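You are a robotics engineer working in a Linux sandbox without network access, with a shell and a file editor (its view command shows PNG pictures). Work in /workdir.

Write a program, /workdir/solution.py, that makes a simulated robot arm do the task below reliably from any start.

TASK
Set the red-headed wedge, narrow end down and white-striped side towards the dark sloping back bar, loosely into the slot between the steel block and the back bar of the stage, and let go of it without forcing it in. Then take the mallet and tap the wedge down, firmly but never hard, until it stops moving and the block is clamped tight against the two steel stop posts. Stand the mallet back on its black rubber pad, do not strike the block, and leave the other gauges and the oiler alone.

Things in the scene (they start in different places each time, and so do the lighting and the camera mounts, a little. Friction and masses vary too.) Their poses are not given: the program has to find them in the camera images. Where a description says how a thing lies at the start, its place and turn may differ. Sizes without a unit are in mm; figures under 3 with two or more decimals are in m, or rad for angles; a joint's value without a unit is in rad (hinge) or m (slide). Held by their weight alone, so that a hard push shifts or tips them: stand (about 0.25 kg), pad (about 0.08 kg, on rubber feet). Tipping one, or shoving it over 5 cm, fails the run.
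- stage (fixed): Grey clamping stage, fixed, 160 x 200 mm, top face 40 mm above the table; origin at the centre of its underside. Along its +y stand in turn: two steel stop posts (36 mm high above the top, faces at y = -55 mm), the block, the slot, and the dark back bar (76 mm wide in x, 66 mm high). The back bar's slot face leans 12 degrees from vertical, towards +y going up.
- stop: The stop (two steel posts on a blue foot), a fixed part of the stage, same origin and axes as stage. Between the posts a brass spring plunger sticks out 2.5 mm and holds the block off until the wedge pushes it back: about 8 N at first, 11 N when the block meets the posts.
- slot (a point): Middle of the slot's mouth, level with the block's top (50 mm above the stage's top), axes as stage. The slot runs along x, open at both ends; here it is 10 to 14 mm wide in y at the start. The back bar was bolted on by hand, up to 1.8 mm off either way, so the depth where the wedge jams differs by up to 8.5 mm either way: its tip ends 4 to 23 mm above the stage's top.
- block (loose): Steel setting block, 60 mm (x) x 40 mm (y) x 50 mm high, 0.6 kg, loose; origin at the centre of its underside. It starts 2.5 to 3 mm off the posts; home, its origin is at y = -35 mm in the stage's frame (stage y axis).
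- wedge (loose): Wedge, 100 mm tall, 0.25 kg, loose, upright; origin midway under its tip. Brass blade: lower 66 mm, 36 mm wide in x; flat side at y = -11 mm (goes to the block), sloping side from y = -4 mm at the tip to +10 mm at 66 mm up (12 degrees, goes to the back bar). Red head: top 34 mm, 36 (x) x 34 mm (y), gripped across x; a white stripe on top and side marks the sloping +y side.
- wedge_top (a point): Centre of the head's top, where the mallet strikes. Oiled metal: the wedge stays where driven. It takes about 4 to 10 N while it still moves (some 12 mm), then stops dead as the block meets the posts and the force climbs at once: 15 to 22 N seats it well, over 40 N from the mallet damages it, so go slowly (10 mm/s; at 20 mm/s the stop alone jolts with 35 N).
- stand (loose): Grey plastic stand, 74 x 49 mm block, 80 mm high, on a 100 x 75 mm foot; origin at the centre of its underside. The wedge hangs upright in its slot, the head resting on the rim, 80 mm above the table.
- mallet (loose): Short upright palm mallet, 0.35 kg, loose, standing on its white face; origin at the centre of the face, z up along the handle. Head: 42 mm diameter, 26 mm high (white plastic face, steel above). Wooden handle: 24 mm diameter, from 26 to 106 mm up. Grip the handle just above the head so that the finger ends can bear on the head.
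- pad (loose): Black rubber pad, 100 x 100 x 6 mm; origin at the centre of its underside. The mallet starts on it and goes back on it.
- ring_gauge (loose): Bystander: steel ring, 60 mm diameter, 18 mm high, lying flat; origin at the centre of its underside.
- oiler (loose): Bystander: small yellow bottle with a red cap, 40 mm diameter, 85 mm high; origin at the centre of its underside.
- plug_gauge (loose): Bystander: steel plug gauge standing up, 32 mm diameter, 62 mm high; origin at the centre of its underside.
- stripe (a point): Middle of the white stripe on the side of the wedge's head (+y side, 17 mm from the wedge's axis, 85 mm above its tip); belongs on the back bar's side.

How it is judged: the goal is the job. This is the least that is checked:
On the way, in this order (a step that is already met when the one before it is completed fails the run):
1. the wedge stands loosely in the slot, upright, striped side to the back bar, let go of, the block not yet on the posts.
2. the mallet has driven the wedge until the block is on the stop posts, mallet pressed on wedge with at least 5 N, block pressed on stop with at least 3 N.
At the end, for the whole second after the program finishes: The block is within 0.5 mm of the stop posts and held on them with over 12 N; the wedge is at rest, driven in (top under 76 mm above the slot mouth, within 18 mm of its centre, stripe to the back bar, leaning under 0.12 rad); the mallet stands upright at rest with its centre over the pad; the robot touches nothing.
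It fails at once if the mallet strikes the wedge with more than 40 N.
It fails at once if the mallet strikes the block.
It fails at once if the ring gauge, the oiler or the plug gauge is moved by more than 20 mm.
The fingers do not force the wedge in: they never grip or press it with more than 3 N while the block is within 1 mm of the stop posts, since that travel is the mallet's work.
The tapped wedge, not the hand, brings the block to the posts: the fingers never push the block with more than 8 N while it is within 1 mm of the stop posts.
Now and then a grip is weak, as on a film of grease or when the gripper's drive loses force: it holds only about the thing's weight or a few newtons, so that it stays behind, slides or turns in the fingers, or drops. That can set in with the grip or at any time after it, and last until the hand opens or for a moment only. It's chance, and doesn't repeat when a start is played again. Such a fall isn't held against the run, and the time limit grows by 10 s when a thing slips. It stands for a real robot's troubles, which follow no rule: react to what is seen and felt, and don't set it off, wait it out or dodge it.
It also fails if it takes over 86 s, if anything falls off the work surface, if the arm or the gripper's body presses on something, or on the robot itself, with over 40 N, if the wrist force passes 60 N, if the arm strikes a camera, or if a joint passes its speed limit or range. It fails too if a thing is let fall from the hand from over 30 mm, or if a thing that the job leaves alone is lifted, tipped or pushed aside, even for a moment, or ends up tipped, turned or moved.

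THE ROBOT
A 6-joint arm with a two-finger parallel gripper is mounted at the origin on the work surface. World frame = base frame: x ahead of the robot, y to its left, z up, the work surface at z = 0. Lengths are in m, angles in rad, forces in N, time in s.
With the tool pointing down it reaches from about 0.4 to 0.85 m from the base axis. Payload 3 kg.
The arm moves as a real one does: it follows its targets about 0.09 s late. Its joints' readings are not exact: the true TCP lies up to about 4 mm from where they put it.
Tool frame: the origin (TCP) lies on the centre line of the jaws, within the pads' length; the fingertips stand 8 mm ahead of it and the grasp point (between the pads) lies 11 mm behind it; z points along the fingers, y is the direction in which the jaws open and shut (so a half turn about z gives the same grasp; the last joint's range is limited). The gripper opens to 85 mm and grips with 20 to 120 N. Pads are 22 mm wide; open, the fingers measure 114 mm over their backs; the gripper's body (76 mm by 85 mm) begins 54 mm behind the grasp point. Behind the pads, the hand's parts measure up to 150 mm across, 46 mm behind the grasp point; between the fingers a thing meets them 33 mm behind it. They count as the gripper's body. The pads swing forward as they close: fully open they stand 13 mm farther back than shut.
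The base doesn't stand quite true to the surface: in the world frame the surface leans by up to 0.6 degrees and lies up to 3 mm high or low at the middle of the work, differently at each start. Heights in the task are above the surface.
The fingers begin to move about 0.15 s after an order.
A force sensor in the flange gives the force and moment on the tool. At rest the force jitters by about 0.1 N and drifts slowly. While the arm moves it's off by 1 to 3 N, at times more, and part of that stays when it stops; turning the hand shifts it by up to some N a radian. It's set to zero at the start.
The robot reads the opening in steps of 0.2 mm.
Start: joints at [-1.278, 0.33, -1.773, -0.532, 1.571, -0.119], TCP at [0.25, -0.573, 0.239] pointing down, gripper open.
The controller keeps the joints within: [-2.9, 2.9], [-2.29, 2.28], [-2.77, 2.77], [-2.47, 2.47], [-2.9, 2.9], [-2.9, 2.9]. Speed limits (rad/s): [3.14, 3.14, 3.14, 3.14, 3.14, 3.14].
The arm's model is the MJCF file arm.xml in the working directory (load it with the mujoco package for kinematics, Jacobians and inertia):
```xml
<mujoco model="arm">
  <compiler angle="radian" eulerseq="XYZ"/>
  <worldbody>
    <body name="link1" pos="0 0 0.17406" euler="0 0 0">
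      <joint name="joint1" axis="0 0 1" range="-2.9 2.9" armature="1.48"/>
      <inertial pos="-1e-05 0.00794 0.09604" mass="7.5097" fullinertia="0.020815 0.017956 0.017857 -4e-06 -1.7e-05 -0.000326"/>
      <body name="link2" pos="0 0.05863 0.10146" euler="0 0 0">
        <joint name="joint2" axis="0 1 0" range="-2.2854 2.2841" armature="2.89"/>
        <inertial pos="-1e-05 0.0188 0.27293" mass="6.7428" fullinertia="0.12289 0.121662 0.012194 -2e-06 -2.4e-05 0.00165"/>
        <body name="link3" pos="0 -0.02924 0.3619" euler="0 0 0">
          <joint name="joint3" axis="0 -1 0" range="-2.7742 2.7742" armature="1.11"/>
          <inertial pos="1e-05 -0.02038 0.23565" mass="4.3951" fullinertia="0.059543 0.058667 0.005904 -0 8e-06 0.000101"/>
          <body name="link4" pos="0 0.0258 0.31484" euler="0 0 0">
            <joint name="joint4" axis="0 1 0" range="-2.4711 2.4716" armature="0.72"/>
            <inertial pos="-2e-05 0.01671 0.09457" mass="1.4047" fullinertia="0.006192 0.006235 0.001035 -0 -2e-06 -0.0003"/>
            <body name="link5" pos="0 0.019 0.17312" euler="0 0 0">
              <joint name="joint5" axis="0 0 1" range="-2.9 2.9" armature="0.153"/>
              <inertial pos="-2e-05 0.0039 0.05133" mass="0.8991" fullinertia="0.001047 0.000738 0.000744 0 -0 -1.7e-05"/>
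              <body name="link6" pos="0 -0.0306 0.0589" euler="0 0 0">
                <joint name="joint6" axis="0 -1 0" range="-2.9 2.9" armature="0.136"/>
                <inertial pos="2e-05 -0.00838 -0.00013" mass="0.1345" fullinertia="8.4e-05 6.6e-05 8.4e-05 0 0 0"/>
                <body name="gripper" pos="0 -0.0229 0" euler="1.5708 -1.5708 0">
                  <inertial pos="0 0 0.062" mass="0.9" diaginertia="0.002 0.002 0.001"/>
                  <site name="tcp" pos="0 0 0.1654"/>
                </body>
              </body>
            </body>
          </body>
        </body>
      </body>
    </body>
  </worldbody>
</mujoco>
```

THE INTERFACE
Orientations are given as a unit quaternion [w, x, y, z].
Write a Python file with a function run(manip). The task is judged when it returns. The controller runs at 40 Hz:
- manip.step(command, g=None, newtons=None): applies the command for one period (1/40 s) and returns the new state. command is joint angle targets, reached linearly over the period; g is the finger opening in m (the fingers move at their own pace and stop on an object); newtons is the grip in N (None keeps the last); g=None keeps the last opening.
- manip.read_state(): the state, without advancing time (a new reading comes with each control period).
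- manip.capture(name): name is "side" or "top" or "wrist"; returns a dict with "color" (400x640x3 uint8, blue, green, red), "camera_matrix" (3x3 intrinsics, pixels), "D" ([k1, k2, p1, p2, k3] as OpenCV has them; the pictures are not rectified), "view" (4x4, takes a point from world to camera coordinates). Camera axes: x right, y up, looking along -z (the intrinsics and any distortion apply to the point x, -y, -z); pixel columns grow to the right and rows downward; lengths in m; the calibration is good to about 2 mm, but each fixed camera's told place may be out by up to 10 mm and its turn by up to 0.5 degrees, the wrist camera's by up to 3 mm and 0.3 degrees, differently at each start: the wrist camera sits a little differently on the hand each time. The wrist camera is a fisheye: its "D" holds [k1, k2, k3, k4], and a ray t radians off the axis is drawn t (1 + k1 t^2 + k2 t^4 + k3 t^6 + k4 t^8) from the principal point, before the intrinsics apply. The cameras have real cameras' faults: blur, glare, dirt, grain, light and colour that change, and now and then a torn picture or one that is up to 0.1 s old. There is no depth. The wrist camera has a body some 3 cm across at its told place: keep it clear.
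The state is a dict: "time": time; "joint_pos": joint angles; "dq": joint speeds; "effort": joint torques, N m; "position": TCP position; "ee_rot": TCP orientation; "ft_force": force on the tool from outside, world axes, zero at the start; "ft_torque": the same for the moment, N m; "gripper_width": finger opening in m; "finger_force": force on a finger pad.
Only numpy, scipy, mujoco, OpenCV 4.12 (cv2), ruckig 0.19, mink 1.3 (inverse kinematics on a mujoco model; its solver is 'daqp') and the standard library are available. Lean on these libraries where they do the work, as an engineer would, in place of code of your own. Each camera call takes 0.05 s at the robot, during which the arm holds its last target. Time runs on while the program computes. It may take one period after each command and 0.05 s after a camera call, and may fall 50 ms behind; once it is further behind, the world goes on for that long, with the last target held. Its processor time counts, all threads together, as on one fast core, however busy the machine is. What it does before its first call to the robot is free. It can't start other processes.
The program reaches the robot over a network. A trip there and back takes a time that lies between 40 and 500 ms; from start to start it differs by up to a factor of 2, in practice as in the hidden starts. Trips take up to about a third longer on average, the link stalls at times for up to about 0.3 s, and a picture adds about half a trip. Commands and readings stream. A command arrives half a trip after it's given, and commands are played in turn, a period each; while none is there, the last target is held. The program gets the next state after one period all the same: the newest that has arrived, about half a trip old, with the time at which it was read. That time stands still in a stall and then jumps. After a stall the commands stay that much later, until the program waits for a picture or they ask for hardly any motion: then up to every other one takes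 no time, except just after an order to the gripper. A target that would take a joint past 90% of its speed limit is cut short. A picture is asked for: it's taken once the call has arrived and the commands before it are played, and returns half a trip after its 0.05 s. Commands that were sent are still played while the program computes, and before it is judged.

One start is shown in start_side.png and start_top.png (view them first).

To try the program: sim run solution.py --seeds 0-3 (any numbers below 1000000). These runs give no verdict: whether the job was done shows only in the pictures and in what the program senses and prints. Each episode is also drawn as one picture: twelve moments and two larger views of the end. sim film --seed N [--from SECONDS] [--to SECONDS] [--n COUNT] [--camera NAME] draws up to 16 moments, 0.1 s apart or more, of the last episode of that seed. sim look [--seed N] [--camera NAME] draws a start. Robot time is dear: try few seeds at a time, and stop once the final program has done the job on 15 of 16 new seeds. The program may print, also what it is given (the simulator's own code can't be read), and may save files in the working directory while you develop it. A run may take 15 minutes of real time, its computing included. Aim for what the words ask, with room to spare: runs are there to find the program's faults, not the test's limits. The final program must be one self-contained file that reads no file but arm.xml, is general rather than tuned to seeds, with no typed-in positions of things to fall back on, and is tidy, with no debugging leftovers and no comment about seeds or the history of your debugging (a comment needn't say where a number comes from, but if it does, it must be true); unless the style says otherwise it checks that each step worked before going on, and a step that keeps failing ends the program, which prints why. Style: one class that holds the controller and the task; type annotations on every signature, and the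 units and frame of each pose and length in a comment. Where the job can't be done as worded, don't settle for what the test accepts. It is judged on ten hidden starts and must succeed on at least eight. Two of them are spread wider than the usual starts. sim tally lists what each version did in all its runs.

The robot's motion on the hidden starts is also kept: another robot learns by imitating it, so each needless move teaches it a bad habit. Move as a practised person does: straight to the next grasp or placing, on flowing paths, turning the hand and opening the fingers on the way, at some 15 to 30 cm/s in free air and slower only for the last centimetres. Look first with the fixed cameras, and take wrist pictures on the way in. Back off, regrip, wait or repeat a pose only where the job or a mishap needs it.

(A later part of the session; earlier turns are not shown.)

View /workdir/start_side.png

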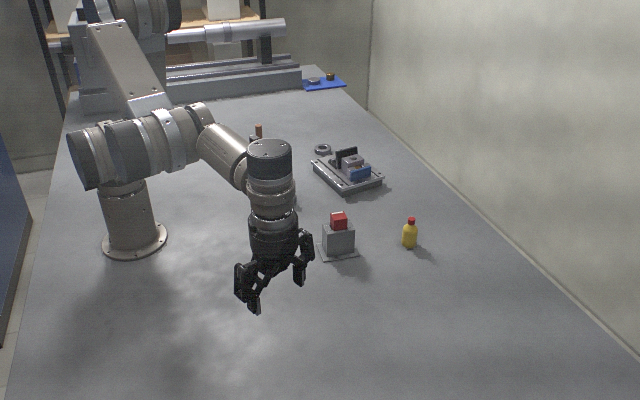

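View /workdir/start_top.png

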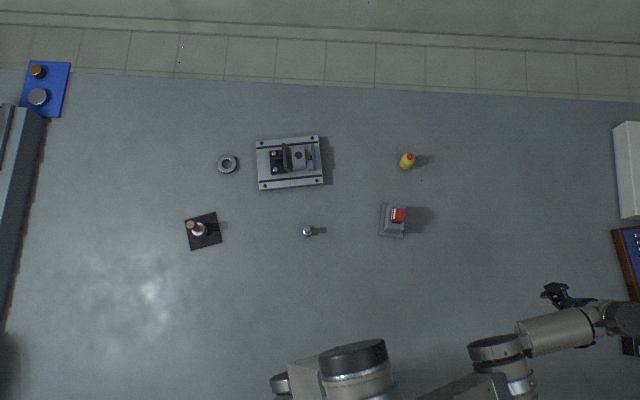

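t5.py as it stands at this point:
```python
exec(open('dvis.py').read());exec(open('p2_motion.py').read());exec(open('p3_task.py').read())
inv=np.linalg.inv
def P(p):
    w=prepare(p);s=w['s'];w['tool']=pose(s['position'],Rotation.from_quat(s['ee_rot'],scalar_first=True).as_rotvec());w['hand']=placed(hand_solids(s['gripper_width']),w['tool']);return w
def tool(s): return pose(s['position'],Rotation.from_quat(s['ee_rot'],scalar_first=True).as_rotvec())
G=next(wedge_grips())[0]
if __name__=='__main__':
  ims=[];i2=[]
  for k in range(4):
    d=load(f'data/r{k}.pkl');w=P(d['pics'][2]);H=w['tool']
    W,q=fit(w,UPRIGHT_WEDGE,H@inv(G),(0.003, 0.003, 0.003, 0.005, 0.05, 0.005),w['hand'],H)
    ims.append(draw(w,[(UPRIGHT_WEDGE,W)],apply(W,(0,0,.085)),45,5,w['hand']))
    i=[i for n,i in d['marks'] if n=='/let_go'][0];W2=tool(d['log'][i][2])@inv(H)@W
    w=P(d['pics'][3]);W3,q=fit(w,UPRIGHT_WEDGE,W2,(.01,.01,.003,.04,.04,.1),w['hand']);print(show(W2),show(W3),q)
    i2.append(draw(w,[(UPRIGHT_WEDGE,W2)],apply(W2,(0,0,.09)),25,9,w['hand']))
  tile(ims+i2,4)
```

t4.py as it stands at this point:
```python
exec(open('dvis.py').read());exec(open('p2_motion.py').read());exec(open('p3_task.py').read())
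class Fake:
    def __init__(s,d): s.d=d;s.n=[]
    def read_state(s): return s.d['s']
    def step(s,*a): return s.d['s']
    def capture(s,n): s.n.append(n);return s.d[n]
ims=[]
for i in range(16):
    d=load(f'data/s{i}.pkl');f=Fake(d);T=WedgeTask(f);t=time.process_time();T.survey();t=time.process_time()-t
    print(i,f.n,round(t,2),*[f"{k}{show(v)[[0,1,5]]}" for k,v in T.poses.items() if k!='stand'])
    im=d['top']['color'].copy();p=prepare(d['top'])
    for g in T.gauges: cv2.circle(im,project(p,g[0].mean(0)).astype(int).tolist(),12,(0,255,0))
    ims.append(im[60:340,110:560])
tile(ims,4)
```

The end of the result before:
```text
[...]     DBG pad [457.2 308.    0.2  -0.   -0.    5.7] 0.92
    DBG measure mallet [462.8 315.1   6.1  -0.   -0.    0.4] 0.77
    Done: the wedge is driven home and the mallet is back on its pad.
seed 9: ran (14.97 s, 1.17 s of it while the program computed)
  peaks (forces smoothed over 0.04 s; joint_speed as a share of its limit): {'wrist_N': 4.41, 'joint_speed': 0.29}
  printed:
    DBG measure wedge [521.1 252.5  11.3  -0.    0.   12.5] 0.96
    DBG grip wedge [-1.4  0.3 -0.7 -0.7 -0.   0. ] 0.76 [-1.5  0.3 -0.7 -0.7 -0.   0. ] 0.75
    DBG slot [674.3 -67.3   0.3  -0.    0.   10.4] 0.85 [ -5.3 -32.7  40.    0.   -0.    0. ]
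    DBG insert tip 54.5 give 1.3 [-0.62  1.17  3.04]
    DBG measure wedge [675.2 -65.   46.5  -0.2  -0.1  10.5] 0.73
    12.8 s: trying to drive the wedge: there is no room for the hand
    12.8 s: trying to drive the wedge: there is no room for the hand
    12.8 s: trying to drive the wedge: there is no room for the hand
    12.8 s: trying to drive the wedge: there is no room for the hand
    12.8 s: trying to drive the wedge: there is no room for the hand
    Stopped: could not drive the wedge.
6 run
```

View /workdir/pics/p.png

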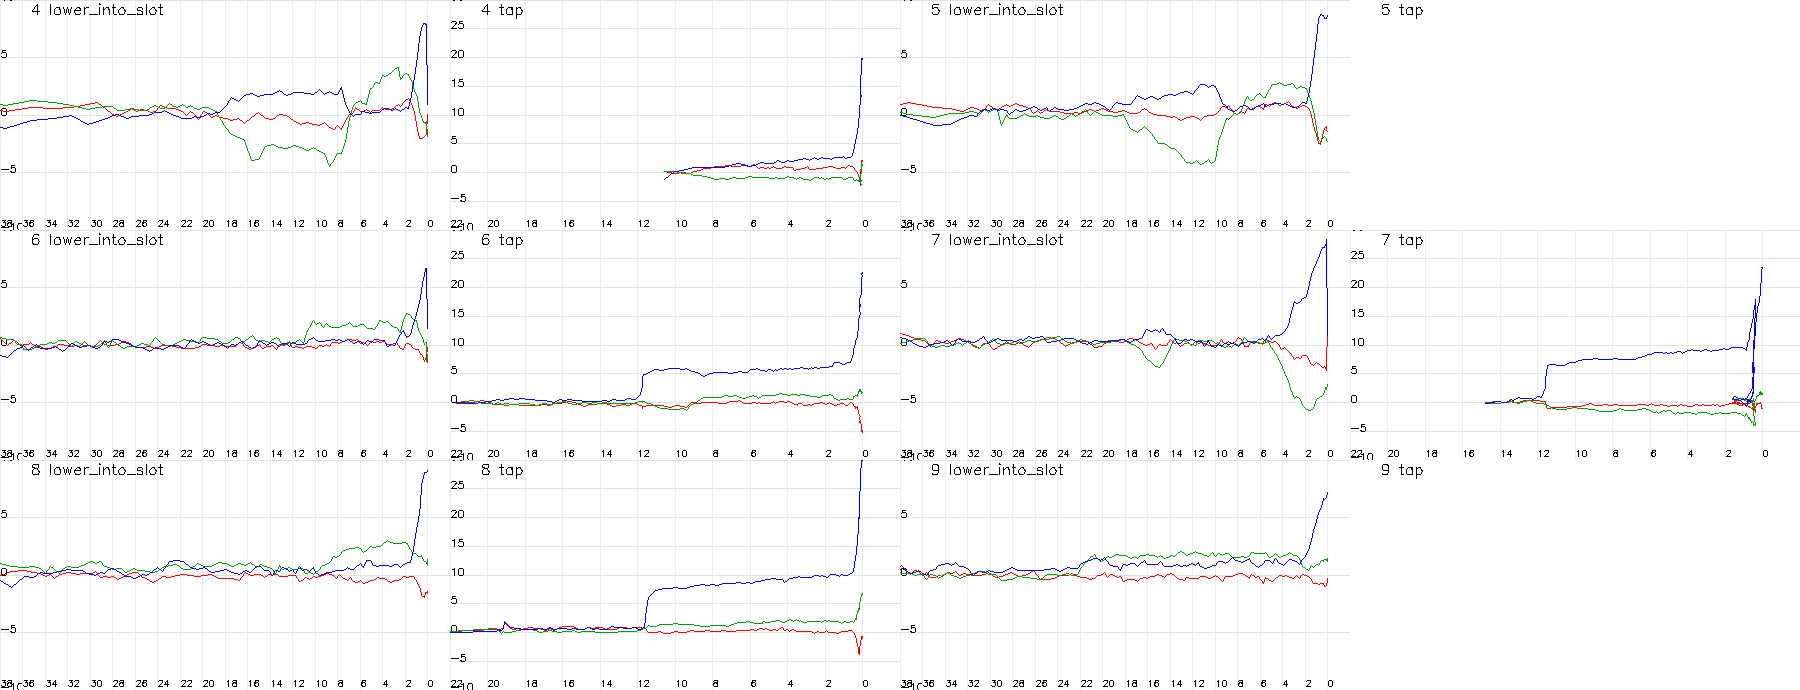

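```bash
cd /workdir; python - <<'E'
src=open('pl.py').read();exec(src[:src.index("if __name__")])
d=load('data/r8.pkl');b=[i for n,i in d['marks'] if n=='/tap'];dump(d,b[0]-16,b[0],2);print();dump(d,b[0],b[1]-24,4);dump(d,b[1]-24,b[1])
for k in range(10):
    d=load(f'data/r{k}.pkl');t=np.array([l[2]['time'] for l in d['log']]);z=np.diff(t)==0
    import itertools
    print(k,[len(list(g)) for v,g in itertools.groupby(z) if v])
d=load('data/r6.pkl');b=[i for n,i in d['marks'] if n=='/take'];dump(d,b[0]-10,b[0]+50,3)
E
cat > t7.py <<'E'
src=open('t5.py').read();exec(src[:src.index("if __name__")])
src=open('t4.py').read();exec(src[src.index('class Fake'):src.index('ims=[]')])
d=load('data/s5.pkl');T=WedgeTask(Fake(d));T.survey();r=load('data/r5.pkl')
T.joints=r['log'][-1][0];T.target=tool(r['log'][-1][2]);T.poses['wedge']=T.poses['stage']@WEDGE_IN_SLOT
print(show(T.poses['mallet']))
obs=T.scenery('mallet')+T.gauges
for g,c in list(mallet_grips(0))[::6]:
    t=T.poses['mallet']@g;t2=pose(apply(T.poses['wedge'],WEDGE_TOP))@g
    print(np.degrees(to_coordinates(t)[3:]).round(),T.crowding(t,obs),T.crowding(t,[]),T.arm.q.round(2),np.linalg.norm(T.tcp_task.compute_error(T.arm)).round(4),T.crowding(t2,obs))
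E
python t7.py
```

```text
751 20.267 z=199.6 e=[0.1 0.4 1. ] F=[-2.3  7.1  8.1] w=22.3 ff=55
753 20.317 z=199.3 e=[0.1 0.4 1. ] F=[-2.6  7.1  8.7] w=22.3 ff=55
755 20.367 z=199.1 e=[0.2 0.4 1.1] F=[-3.1  7.8 11. ] w=22.3 ff=55
757 20.417 z=198.8 e=[0.3 0.4 1.3] F=[-4.1  8.3 12.6] w=22.3 ff=55
759 20.467 z=198.8 e=[0.4 0.4 1.2] F=[-5.   8.8 14.3] w=22.3 ff=56
761 20.517 z=198.8 e=[0.5 0.5 1.2] F=[-5.6  8.9 16.5] w=22.3 ff=56
763 20.567 z=198.8 e=[0.6 0.5 1.2] F=[-6.3  9.4 17.8] w=22.3 ff=56
765 20.617 z=198.8 e=[0.7 0.5 1.2] F=[-6.2  9.5 18. ] w=22.3 ff=56

765 20.617 z=198.8 e=[0.7 0.5 1.2] F=[-6.2  9.5 18. ] w=22.3 ff=56
766 20.642 z=198.8 e=[0.7 0.5 1.1] F=[-6.4  9.6 17.9] w=22.3 ff=56
767 20.667 z=198.8 e=[0.7 0.5 1.1] F=[-6.5  9.5 18.1] w=22.3 ff=56 /tap
768 20.692 z=199.0 e=[0.7 0.5 1. ] F=[-6.3  9.7 17.9] w=22.3 ff=56
769 20.717 z=199.3 e=[0.7 0.5 0.7] F=[-6.4  9.6 18. ] w=22.3 ff=56
770 20.742 z=199.8 e=[0.7 0.5 0.2] F=[-6.6  9.7 17.9] w=22.3 ff=56
771 20.767 z=200.4 e=[ 0.7  0.5 -0.5] F=[-6.5  9.5 18. ] w=22.3 ff=56
772 20.792 z=201.2 e=[ 0.6  0.5 -1.2] F=[-6.4  9.4 17.8] w=22.3 ff=56
773 20.817 z=201.8 e=[ 0.7  0.5 -1.9] F=[-6.4  9.5 18. ] w=22.3 ff=56
774 20.842 z=202.4 e=[ 0.7  0.5 -2.4] F=[-6.5  9.6 18. ] w=22.3 ff=56
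775 20.867 z=202.7 e=[ 0.7  0.5 -2.7] F=[-6.2  9.6 18. ] w=22.3 ff=56
776 20.892 z=202.8 e=[ 0.7  0.5 -2.8] F=[-6.5  9.5 18. ] w=22.3 ff=56
777 20.917 z=202.8 e=[ 0.7  0.5 -2.9] F=[-6.5  9.6 18. ] w=22.3 ff=56
778 20.942 z=202.8 e=[ 0.7  0.5 -2.9] F=[-6.3  9.7 18.1] w=22.3 ff=56
779 20.967 z=202.7 e=[ 0.6  0.5 -2.8] F=[-5.7  9.9 19.5] w=22.3 ff=56 tap
780 20.992 z=202.7 e=[ 0.6  0.5 -2.8] F=[-4.2 11.4 25.7] w=22.3 ff=57
781 21.017 z=202.7 e=[ 0.5  0.4 -2.9] F=[-3.7 11.7 27.6] w=22.3 ff=57
782 21.042 z=202.7 e=[ 0.5  0.4 -2.9] F=[-3.6 12.  28. ] w=22.3 ff=57
783 21.067 z=202.7 e=[ 0.5  0.4 -2.9] F=[-3.6 12.  28.3] w=22.3 ff=57
784 21.092 z=202.7 e=[ 0.5  0.4 -2.9] F=[-3.4 11.8 28.2] w=22.3 ff=57
785 21.117 z=202.7 e=[ 0.5  0.4 -2.9] F=[-3.7 11.9 28. ] w=22.3 ff=57
786 21.142 z=202.7 e=[ 0.5  0.4 -2.9] F=[-3.4 11.9 28.1] w=22.3 ff=57
787 21.167 z=202.7 e=[ 0.5  0.4 -2.9] F=[-3.6 11.9 28.2] w=22.3 ff=57
788 21.192 z=202.7 e=[ 0.5  0.4 -2.9] F=[-3.4 12.  28.3] w=22.3 ff=57
0 [2, 3, 9, 8, 10]
1 []
2 [5, 6, 1]
3 [3, 1]
4 [7]
5 [3]
6 [9, 1, 6, 7, 4]
7 [10, 3, 2]
8 [1, 2, 4, 6]
9 [1]
183 5.058 z=95.1 e=[0.6 0.7 0.5] F=[ 0.9 -0.4  0.3] w=55.4 ff=0
186 5.133 z=95.1 e=[0.3 0.7 0.4] F=[ 0.9 -0.6 -0. ] w=44.0 ff=0
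189 5.208 z=95.1 e=[0.3 0.6 0.4] F=[ 1.1 -0.3  2.9] w=35.6 ff=33
192 5.283 z=95.1 e=[0.3 0.6 0.4] F=[ 0.1 -0.8  1.7] w=35.6 ff=33 travel
195 5.358 z=95.5 e=[ 0.3  0.7 -0. ] F=[ 0.2 -0.7  1.5] w=35.6 ff=33
198 5.433 z=98.4 e=[ 0.3  0.7 -3. ] F=[ 0.2 -0.6  1.3] w=35.6 ff=33
201 5.508 z=106.0 e=[  0.3   0.6 -10.6] F=[ 1.  -0.4 -0.1] w=35.6 ff=33
204 5.575 z=118.7 e=[ -0.5   0.5 -21. ] F=[ 1.5 -1.2 -2.8] w=35.6 ff=33
207 5.658 z=136.1 e=[ -3.4   0.  -30.8] F=[ 2.7  0.3 -2.6] w=35.6 ff=33
210 5.733 z=156.5 e=[ -4.9  -0.3 -38.5] F=[ 0.6 -0.3 -3.4] w=35.6 ff=28
213 5.808 z=177.4 e=[ -5.5   1.6 -41. ] F=[-0.3 -0.7 -1.9] w=35.6 ff=25
216 5.883 z=196.5 e=[ -8.9   8.8 -39.7] F=[ 1.4 -0.3 -2.4] w=35.6 ff=17
219 5.950 z=210.4 e=[-14.5  20.4 -35.3] F=[0.5 1.5 0.9] w=31.0 ff=0
222 6.025 z=217.5 e=[-18.7  29.4 -24.3] F=[-0.1 -0.8  0.4] w=19.1 ff=0
225 6.108 z=219.5 e=[-19.2  31.1 -13.2] F=[-1.1  0.   1.4] w=5.6 ff=0
228 6.183 z=219.4 e=[-17.7  28.7  -6.4] F=[ 0.  -0.8  0.1] w=0.0 ff=0
231 6.258 z=219.3 e=[-13.8  22.8  -2. ] F=[ 1.2 -0.2  1.8] w=0.0 ff=0
234 6.333 z=219.2 e=[-9.9 15.4 -1.5] F=[ 1.  -0.8 -0.2] w=0.0 ff=0
237 6.400 z=219.2 e=[-6.1  9.  -1.3] F=[ 0.7 -1.  -0.1] w=0.0 ff=0
240 6.483 z=219.2 e=[-2.6  3.3 -0.9] F=[ 1.3 -0.8 -0.4] w=0.0 ff=0 let_go
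[614.5  -0.8   6.    0.    0.    0. ]
[  -0.   45. -180.] inf inf [-0.12  0.98 -0.95  0.42  1.51  2.9 ] 0.1573 inf
[ -22.   39. -150.] inf 0.0 [ 0.    0.93 -1.09  0.27  1.21  2.76] 0.0 0.2643649769339729
[ -39.   22. -120.] inf 0.0 [ 0.08  0.81 -1.48 -0.19  0.95  2.35] 0.0 0.26436496680811583
[-45.  -0. -90.] inf 0.0 [ 0.13  0.83 -1.88 -1.01  0.79  1.75] 0.0 0.2643649873845133
[-39. -22. -60.] inf 0.0 [ 0.11  1.12 -2.   -1.93  0.87  1.01] 0.0 0.2643650331497369
[-22. -39. -30.] inf inf [ 0.    1.32 -1.97 -2.43  1.21  0.39] 0.0 0.2643650918410303
[  0. -45.  -0.] inf inf [-0.16  1.31 -2.   -2.47  1.68 -0.12] 0.0431 0.26436514773211095
[ 22. -39.  30.] inf 2.5785276007172806 [-0.31  1.26 -2.06 -2.34  2.12 -0.67] 0.0 0.26436518584700686
[ 39. -22.  60.] inf 0.0 [-0.38  0.95 -2.11 -1.63  2.35 -1.37] 0.0 0.2643651959728639
[45. -0. 90.] inf 0.0 [-0.37  0.72 -1.84 -0.65  2.29 -2.07] 0.0 0.26436517539646665
[ 39.  22. 120.] inf 0.0 [-0.3   0.8  -1.4   0.    2.07 -2.56] 0.0 0.26436512963124303
[ 22.  39. 150.] inf inf [-0.2   0.94 -1.04  0.35  1.79 -2.9 ] 0.0096 inf
```

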